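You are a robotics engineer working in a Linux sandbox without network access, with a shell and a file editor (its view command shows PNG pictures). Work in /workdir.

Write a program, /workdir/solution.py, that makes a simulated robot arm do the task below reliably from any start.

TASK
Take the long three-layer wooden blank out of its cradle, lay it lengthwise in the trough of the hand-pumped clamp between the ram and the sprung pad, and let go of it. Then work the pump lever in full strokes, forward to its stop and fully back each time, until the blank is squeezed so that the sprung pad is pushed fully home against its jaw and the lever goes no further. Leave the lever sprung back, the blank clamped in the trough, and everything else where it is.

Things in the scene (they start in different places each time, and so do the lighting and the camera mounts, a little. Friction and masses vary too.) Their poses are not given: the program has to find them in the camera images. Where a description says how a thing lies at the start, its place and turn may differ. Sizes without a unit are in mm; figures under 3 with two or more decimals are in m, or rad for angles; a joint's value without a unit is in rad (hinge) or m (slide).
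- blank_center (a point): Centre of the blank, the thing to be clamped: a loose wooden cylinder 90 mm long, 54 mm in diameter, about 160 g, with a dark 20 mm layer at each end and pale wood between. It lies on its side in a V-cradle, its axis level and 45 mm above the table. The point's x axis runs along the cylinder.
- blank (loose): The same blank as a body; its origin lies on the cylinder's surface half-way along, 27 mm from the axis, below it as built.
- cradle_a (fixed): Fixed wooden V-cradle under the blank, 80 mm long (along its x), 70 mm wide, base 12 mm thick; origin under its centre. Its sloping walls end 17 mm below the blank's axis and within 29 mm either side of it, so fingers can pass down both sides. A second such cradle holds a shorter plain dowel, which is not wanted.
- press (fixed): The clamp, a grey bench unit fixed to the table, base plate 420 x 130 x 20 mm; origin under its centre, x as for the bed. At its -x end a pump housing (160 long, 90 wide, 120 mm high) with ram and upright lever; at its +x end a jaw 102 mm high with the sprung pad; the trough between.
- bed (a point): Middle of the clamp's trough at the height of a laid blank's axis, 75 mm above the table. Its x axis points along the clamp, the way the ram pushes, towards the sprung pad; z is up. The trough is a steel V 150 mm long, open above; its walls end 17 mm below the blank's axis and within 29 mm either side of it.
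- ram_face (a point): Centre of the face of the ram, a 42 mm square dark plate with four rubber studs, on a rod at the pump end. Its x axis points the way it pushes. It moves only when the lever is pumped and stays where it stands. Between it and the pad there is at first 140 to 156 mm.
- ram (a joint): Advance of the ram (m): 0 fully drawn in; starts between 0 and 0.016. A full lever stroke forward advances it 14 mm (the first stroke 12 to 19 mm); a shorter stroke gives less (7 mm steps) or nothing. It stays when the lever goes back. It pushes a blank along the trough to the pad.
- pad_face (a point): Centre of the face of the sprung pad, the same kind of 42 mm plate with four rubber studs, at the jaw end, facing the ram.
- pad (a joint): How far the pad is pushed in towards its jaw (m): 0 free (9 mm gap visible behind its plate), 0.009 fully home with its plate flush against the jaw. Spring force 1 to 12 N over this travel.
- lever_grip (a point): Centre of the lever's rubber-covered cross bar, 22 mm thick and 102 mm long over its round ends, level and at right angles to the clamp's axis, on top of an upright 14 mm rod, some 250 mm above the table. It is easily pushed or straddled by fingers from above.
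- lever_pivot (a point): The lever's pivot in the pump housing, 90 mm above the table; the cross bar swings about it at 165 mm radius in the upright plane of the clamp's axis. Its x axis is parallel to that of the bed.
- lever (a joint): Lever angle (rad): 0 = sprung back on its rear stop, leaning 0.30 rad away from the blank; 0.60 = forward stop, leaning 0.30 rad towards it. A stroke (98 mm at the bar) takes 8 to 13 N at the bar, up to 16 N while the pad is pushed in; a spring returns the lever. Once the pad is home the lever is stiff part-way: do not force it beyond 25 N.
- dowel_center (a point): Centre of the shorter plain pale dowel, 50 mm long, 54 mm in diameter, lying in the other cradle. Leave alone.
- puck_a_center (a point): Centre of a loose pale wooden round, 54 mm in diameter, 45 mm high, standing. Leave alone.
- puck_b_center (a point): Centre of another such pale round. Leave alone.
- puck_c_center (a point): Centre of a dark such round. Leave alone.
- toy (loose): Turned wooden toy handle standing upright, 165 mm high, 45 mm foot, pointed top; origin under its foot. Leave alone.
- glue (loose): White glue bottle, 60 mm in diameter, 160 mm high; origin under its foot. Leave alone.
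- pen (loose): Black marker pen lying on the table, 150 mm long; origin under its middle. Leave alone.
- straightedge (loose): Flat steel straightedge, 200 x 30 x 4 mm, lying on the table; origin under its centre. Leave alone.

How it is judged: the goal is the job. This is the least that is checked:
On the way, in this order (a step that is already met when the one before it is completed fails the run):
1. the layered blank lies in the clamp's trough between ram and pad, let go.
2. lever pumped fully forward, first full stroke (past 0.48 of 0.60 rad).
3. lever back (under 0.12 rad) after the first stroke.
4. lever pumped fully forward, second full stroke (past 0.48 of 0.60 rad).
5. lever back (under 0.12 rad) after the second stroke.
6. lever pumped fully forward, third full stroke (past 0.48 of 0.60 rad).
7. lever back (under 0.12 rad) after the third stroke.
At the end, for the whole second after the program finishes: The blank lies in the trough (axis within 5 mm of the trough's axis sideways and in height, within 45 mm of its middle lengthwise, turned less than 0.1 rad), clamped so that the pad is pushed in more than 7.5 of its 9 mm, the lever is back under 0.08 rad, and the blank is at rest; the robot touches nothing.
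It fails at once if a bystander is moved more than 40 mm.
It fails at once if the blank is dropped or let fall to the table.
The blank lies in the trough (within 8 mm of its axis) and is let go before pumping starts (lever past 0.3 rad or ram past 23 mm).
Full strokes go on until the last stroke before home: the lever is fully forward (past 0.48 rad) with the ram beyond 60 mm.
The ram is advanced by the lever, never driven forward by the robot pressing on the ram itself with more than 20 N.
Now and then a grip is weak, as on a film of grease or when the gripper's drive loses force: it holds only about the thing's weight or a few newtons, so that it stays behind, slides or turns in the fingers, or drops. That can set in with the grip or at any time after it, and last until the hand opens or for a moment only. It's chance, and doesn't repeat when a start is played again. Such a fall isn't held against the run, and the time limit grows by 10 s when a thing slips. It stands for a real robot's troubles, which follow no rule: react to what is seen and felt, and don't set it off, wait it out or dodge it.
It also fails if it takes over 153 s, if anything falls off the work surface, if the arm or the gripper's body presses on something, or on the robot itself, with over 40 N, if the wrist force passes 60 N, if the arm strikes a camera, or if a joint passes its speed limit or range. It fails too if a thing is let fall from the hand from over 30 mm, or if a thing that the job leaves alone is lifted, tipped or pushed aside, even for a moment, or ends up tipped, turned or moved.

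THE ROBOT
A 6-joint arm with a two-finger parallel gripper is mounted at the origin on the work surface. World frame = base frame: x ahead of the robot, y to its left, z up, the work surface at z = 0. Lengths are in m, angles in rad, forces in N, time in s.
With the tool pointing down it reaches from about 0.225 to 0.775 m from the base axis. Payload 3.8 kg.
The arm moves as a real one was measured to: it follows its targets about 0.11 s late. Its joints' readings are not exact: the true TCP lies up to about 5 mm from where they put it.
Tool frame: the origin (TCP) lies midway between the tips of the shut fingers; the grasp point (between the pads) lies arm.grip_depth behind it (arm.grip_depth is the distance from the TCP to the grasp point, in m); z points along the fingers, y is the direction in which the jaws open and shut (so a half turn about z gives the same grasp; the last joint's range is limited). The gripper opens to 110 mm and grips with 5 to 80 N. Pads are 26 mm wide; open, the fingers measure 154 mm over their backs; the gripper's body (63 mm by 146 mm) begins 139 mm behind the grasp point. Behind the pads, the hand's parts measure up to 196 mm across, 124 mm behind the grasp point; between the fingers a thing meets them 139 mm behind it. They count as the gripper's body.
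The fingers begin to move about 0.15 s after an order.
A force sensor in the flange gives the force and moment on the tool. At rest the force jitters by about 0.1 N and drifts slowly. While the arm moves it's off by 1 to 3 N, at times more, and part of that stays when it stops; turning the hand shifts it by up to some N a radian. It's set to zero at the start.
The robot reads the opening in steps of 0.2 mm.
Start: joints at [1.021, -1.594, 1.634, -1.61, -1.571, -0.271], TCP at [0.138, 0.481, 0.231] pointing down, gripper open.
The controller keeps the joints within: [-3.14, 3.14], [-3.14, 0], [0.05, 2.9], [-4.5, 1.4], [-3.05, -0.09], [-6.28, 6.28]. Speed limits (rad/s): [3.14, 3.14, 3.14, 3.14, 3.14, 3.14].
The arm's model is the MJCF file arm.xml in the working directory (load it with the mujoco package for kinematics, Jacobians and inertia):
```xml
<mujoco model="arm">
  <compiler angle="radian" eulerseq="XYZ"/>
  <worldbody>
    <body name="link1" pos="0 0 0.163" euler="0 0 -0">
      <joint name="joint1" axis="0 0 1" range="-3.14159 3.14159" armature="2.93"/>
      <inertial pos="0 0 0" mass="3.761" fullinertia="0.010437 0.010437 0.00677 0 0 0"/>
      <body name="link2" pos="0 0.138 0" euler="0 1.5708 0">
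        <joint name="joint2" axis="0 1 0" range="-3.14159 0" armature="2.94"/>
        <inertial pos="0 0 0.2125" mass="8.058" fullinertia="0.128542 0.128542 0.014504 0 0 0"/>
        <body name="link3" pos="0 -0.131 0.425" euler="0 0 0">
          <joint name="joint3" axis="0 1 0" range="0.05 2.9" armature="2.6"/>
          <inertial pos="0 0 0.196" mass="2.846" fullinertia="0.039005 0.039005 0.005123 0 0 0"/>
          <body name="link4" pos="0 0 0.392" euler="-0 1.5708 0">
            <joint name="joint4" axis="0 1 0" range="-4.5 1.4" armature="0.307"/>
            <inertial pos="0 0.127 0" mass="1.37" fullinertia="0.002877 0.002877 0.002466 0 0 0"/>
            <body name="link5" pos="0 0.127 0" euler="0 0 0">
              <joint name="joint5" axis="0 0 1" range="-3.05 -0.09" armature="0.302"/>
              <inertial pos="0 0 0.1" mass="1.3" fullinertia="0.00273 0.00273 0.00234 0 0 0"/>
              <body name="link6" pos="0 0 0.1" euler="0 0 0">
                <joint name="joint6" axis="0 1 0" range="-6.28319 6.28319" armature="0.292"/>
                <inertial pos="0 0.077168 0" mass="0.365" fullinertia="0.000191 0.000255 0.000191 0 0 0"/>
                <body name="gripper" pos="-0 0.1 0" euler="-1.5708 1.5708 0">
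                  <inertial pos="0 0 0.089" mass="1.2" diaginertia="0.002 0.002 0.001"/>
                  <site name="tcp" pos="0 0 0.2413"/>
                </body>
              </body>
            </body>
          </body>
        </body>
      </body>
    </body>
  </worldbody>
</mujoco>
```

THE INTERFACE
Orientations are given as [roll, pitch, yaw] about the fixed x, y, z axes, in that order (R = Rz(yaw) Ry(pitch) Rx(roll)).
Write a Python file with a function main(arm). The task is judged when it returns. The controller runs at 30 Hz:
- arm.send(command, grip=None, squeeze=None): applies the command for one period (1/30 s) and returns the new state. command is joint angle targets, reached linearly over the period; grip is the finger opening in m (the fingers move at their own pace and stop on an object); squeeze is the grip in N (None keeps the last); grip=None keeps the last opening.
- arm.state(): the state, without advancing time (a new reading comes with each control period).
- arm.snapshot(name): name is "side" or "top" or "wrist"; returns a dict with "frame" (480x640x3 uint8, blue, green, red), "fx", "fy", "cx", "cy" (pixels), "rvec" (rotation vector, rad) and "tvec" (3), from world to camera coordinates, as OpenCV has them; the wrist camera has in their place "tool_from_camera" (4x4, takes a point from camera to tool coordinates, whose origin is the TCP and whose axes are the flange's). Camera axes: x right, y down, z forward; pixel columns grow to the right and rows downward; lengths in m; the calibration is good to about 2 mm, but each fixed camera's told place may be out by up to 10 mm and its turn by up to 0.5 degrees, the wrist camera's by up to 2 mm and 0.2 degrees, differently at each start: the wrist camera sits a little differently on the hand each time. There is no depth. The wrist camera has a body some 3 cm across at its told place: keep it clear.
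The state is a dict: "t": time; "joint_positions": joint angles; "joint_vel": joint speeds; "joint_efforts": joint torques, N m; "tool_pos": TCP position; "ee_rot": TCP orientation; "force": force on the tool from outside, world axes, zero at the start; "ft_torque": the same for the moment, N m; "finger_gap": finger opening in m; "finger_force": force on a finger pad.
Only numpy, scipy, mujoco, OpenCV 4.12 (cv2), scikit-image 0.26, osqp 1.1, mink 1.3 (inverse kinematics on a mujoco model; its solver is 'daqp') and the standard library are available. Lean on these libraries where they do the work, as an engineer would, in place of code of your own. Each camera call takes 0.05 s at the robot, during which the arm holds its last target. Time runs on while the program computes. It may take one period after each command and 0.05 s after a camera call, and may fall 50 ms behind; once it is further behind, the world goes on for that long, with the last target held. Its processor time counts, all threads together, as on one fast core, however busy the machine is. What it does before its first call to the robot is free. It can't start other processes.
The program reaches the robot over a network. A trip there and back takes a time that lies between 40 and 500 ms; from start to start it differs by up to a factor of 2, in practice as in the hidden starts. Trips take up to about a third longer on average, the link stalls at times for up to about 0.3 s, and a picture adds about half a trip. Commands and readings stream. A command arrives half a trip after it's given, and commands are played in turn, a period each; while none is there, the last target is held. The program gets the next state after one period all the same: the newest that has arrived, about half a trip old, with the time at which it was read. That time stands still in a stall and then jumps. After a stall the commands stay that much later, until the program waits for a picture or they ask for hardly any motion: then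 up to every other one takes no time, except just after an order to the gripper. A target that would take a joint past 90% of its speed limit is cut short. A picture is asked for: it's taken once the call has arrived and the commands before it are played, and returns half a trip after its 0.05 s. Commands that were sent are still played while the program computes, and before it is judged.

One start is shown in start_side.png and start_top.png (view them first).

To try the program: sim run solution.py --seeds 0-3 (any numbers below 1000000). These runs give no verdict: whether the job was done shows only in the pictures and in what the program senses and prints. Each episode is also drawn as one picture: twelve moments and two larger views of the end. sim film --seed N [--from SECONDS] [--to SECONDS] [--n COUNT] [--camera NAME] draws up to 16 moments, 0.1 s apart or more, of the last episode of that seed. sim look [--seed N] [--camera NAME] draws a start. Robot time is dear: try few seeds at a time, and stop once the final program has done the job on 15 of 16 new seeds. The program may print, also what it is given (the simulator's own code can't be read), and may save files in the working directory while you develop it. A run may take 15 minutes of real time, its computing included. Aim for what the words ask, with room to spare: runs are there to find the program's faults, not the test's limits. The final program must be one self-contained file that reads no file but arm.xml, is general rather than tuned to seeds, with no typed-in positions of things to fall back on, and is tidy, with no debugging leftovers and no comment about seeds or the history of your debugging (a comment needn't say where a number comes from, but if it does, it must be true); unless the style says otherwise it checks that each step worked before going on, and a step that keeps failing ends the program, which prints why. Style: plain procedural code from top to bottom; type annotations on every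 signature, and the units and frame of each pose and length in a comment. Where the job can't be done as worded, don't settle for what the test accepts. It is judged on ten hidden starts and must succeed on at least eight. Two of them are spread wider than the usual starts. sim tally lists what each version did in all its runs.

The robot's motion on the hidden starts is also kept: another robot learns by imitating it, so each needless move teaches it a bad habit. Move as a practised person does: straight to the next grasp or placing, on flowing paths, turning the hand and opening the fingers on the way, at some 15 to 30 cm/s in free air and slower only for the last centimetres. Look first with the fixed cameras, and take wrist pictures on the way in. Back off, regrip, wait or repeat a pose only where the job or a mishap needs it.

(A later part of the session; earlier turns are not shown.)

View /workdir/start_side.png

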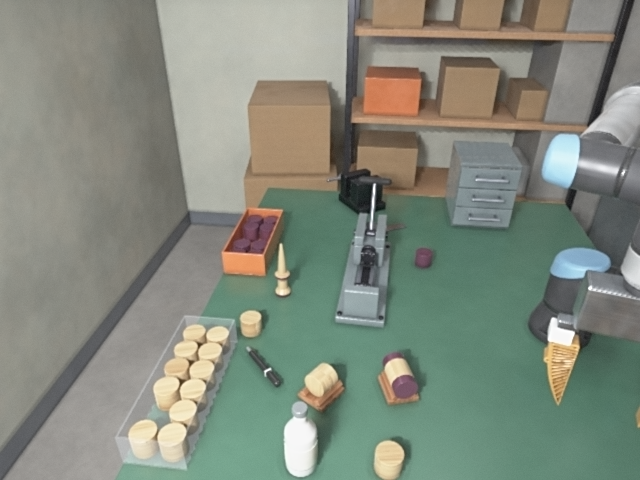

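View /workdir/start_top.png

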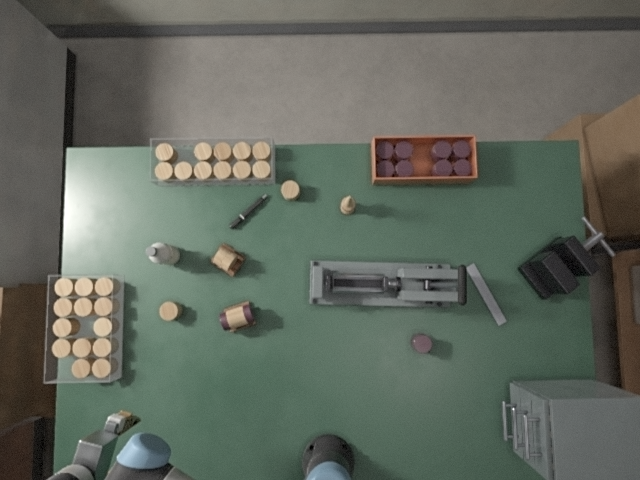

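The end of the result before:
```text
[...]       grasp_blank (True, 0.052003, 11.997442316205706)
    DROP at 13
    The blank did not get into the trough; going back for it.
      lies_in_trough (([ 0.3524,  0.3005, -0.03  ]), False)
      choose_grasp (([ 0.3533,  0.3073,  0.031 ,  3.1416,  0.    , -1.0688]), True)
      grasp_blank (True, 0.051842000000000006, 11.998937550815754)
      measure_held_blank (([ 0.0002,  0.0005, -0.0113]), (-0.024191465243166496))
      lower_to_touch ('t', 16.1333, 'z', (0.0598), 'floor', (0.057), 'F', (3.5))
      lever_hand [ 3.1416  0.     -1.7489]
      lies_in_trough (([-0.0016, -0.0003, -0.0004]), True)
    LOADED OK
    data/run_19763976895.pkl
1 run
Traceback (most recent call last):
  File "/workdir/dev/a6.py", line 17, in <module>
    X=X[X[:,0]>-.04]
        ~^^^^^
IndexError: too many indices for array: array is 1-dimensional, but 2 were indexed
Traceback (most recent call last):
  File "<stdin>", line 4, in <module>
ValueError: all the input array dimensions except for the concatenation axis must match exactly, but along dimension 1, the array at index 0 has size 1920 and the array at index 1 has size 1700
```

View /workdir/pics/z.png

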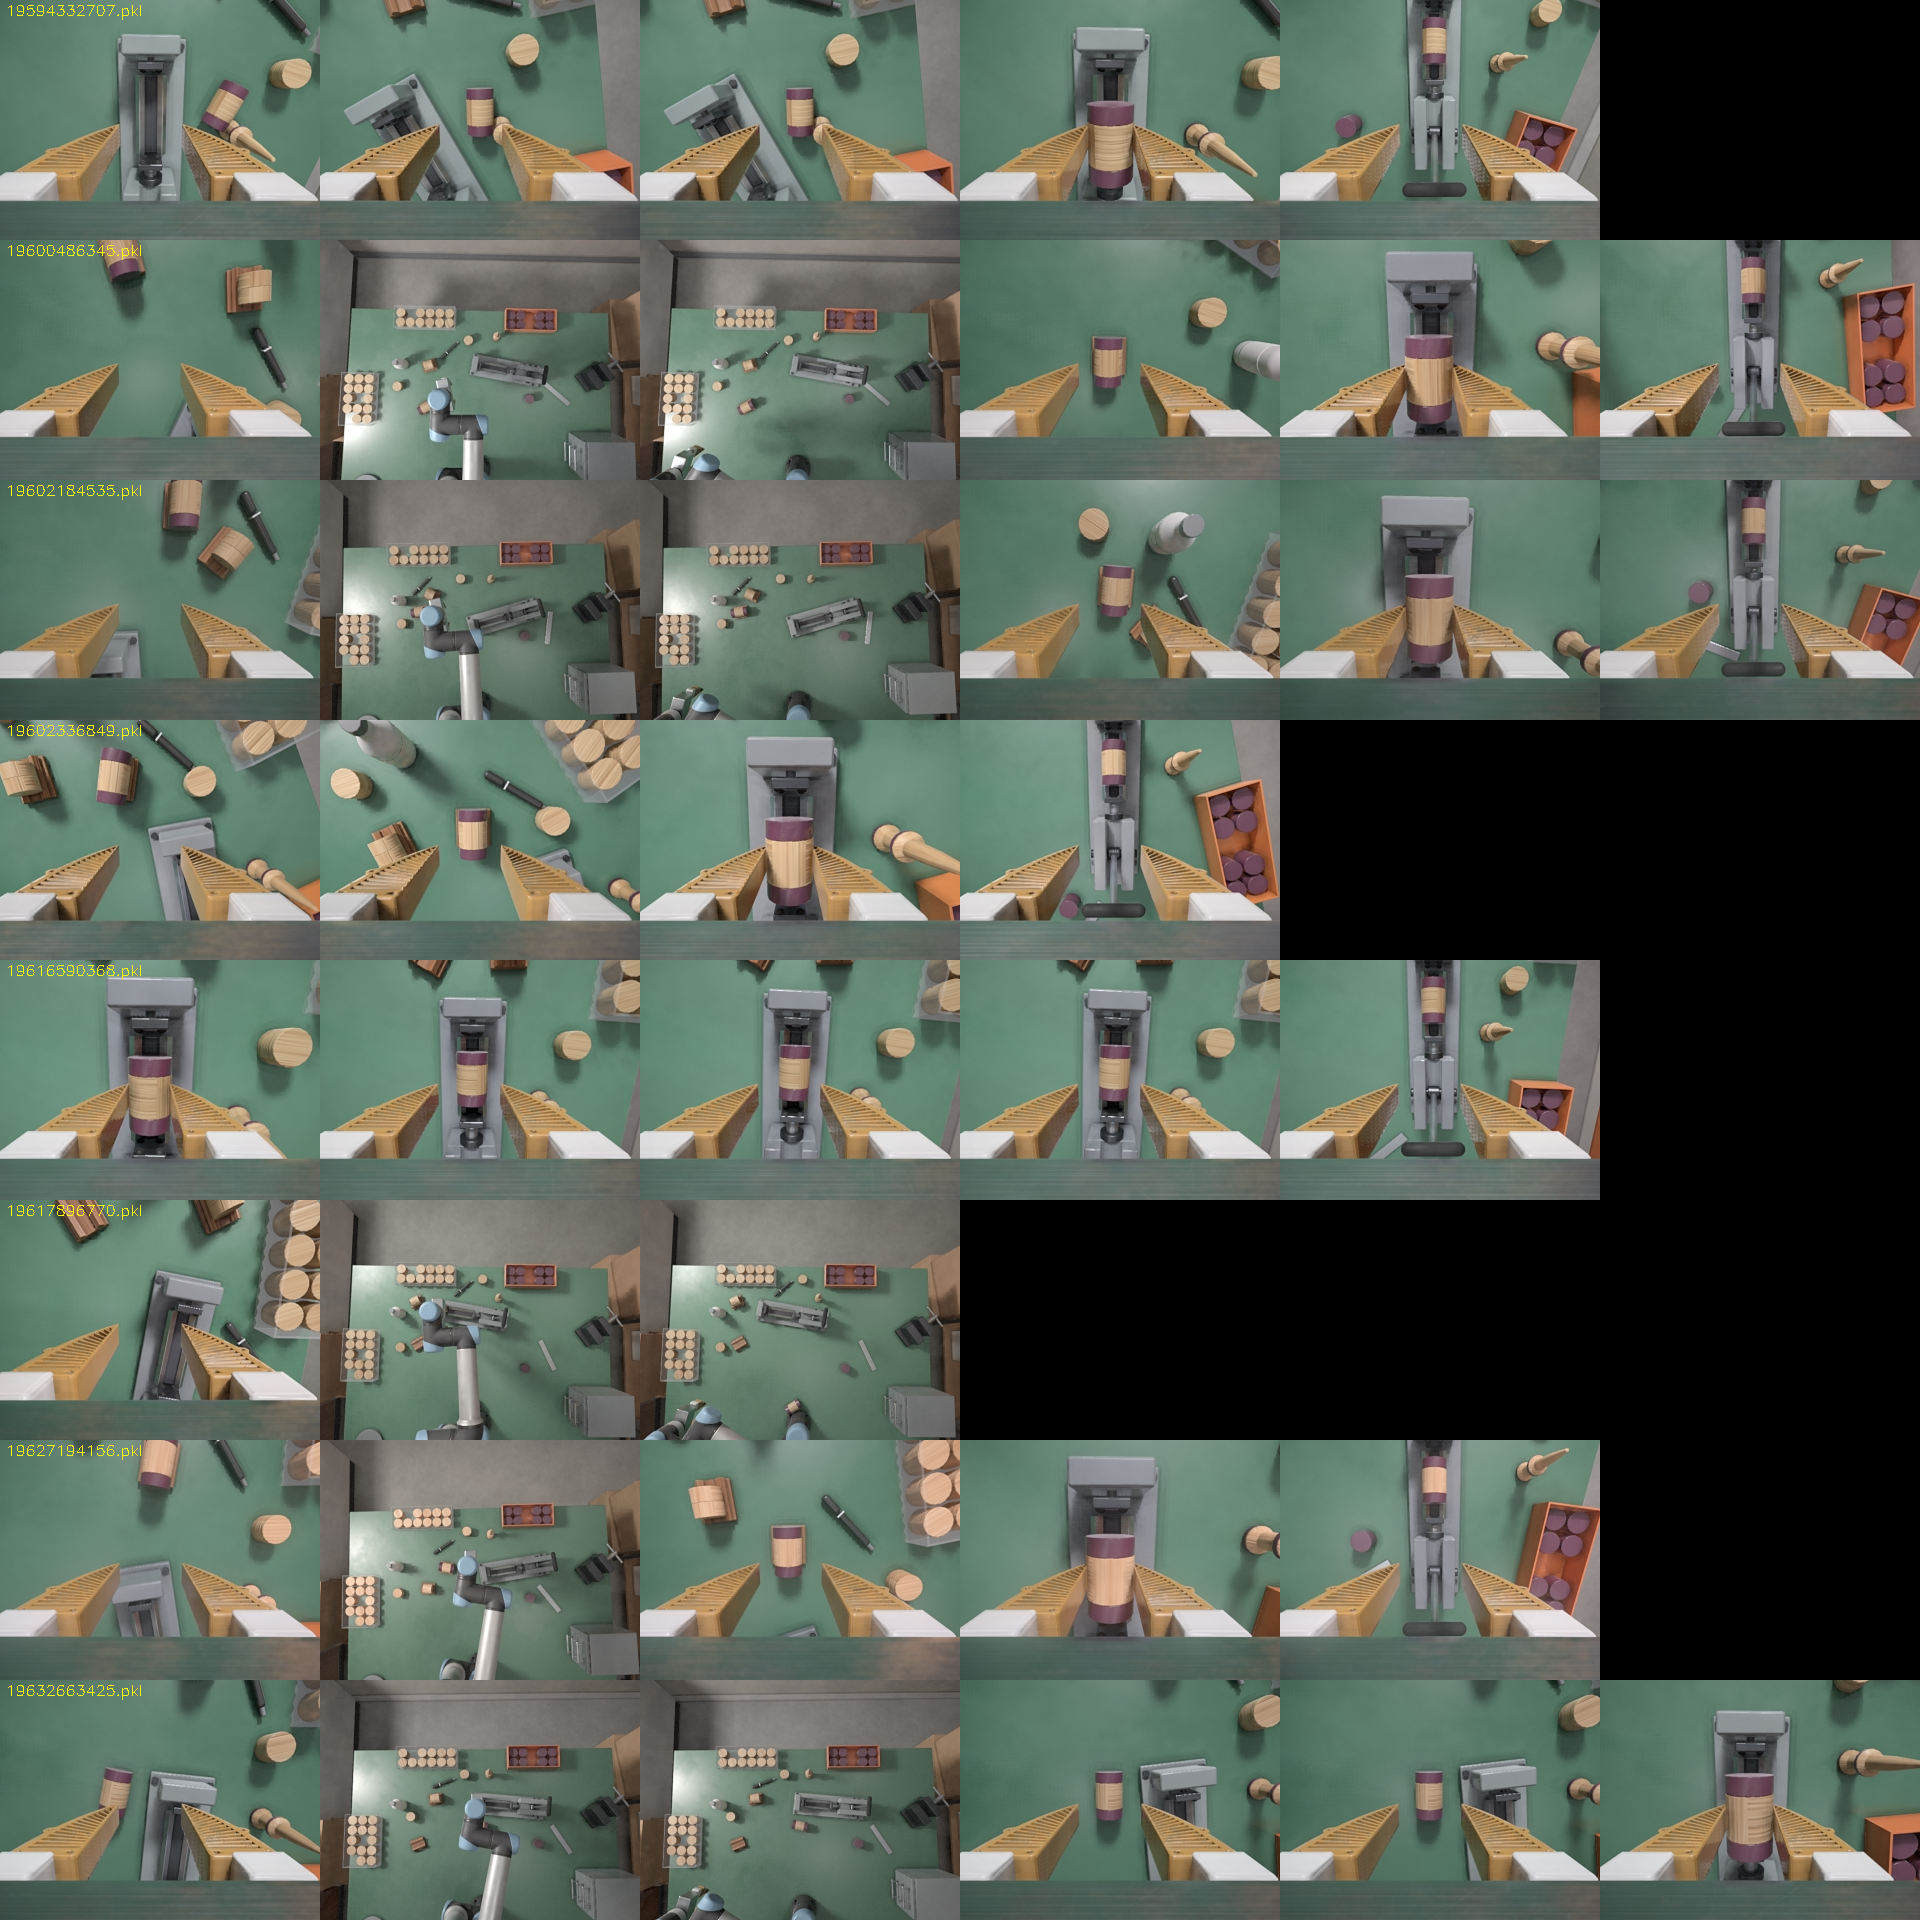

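```bash
cd /workdir; python - <<'E'
import pickle,glob,cv2,numpy as np
fs=sorted(glob.glob('data/run_*'))[:2]
D=[pickle.load(open(f,'rb')) for f in fs]; S=[d['shots'] for d in D]
cv2.imwrite('pics/z.png',np.hstack([x for s in S for x in (s[-2][1]['frame'][:,120:500],cv2.resize(s[-1][1]['frame'][60:300,190:425],None,fx=2,fy=2))]))
L=D[1]['log']
for i in [i for i,l in enumerate(L) if l[1]==0.048]:
    print(' '.join('%.0f/%.1f/%.1f/%.1f'%(l[2]['tool_pos'][2]*1e3,l[2]['finger_gap']*1e3,l[2]['finger_force'],l[2]['force'][2]) for l in L[i+12:i+50])); print()
E
sim tally | tail -8
```

View /workdir/pics/z.png

```text
31/74.1/0.0/0.7 31/74.1/0.0/0.3 31/73.4/0.0/0.2 31/64.9/0.0/0.2 31/56.5/0.0/0.7 31/52.3/9.5/2.2 31/52.0/12.0/-0.2 31/52.0/12.0/0.0 31/52.0/12.0/-0.0 31/52.0/12.0/0.3 31/52.0/12.0/0.2 31/52.3/8.9/0.3 31/52.5/7.6/0.4 31/52.5/7.0/0.2 31/52.5/6.9/0.4 31/52.5/6.9/0.2 31/52.5/6.9/0.4 31/52.5/6.9/-0.0 31/52.5/6.9/-0.1 31/52.5/6.9/-0.2 32/52.5/6.9/-0.6 32/52.5/6.9/-1.1 33/52.5/6.9/-1.6 35/52.5/6.9/-1.9 38/52.5/6.9/-1.6 41/52.2/6.8/-1.4 44/51.4/7.4/-0.6 51/49.6/1.4/0.4 57/48.8/0.0/-0.8 64/48.5/0.0/-0.2 70/48.3/0.0/-0.4 80/48.1/0.0/0.5 88/48.0/0.0/-0.4 96/48.0/0.0/0.1 104/48.0/0.0/0.2 111/48.0/0.0/0.2 118/48.0/0.0/1.1 122/48.0/0.0/1.4

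31/74.1/0.0/0.2 31/74.1/0.0/0.6 31/72.5/0.0/0.4 31/64.9/0.0/0.4 31/56.5/0.3/0.5 31/53.1/4.8/3.5 31/52.0/12.0/-0.2 31/52.0/12.0/0.4 31/52.0/12.0/0.3 31/52.0/12.0/0.0 31/52.0/12.0/0.5 31/52.0/12.0/0.1 31/52.0/12.0/0.2 31/52.0/12.0/0.4 31/52.0/12.0/0.4 31/52.0/12.0/0.3 31/52.0/12.0/0.0 31/52.0/12.0/0.6 31/52.0/12.0/0.3 31/52.0/12.0/-0.3 32/52.0/12.0/-0.7 32/51.8/12.0/-0.9 32/51.8/12.0/-2.0 33/51.8/12.0/-3.6 35/51.8/12.0/-2.4 37/51.8/12.0/-2.6 40/51.7/12.0/-2.2 46/50.4/11.5/0.8 50/49.4/3.7/1.1 56/48.8/0.1/-1.1 64/48.3/0.0/-1.3 72/48.1/0.0/-1.2 80/48.1/0.0/0.0 86/48.0/0.0/0.2 94/48.0/0.0/0.9 104/48.0/0.0/0.7 111/48.0/0.0/0.7 118/48.0/0.0/1.2

31/74.1/0.0/0.4 31/74.1/0.0/0.5 31/73.4/0.0/0.2 31/64.9/0.0/0.2 31/56.5/0.4/0.2 31/53.1/4.9/3.7 31/52.0/12.0/0.2 31/52.0/12.0/0.3 31/52.0/12.0/0.1 31/52.0/12.0/0.2 31/52.0/12.0/0.5 31/52.0/12.0/0.4 31/52.0/12.0/0.6 31/52.0/12.0/0.5 31/52.0/12.0/0.9 31/52.0/12.0/0.6 31/52.0/12.0/0.5 31/52.0/12.0/0.3 31/52.0/12.0/0.3 31/52.0/12.0/-0.2 32/52.0/12.0/-0.4 32/51.8/12.0/-1.3 32/51.8/12.0/-2.6 33/51.8/12.0/-3.5 35/51.8/12.0/-4.0 37/51.8/12.0/-4.7 41/51.8/12.0/-4.2 45/51.8/12.0/-4.1 51/51.8/12.0/-3.8 57/51.8/12.0/-3.8 64/51.8/12.0/-3.0 72/51.8/12.0/-3.5 80/51.8/12.0/-3.2 88/51.8/12.0/-2.1 96/51.8/12.0/-2.2 102/51.8/12.0/-1.8 109/51.8/12.0/-1.9 118/51.8/12.0/-1.5

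version 7, dev/x.py: 6 runs, on seeds 31-36; peak wrist force 25 N, highest fall 0 mm, largest shift of a thing to be left alone 0 mm
version 8, dev/x.py: 8 runs, on seeds 40-47; peak wrist force 48 N, highest fall 580 mm, largest shift of a thing to be left alone 0 mm
version 9, dev/x.py: 8 runs, on seeds 40-47; peak wrist force 64 N, highest fall 42 mm, largest shift of a thing to be left alone 0 mm
version 10, dev/x.py: 4 runs, on seeds 44-47; peak wrist force 28 N, highest fall 23 mm, largest shift of a thing to be left alone 0 mm
version 11, dev/x.py: 8 runs, on seeds 50-57; peak wrist force 25 N, highest fall 92 mm, largest shift of a thing to be left alone 1 mm
version 12, dev/x.py: 2 runs, on seeds 60-61; peak wrist force 22 N, highest fall 0 mm, largest shift of a thing to be left alone 0 mm
version 13, dev/x.py: 1 runs, on seeds 51; peak wrist force 6 N, highest fall 0 mm, largest shift of a thing to be left alone 0 mm
The program as it stands hasn't run.
```

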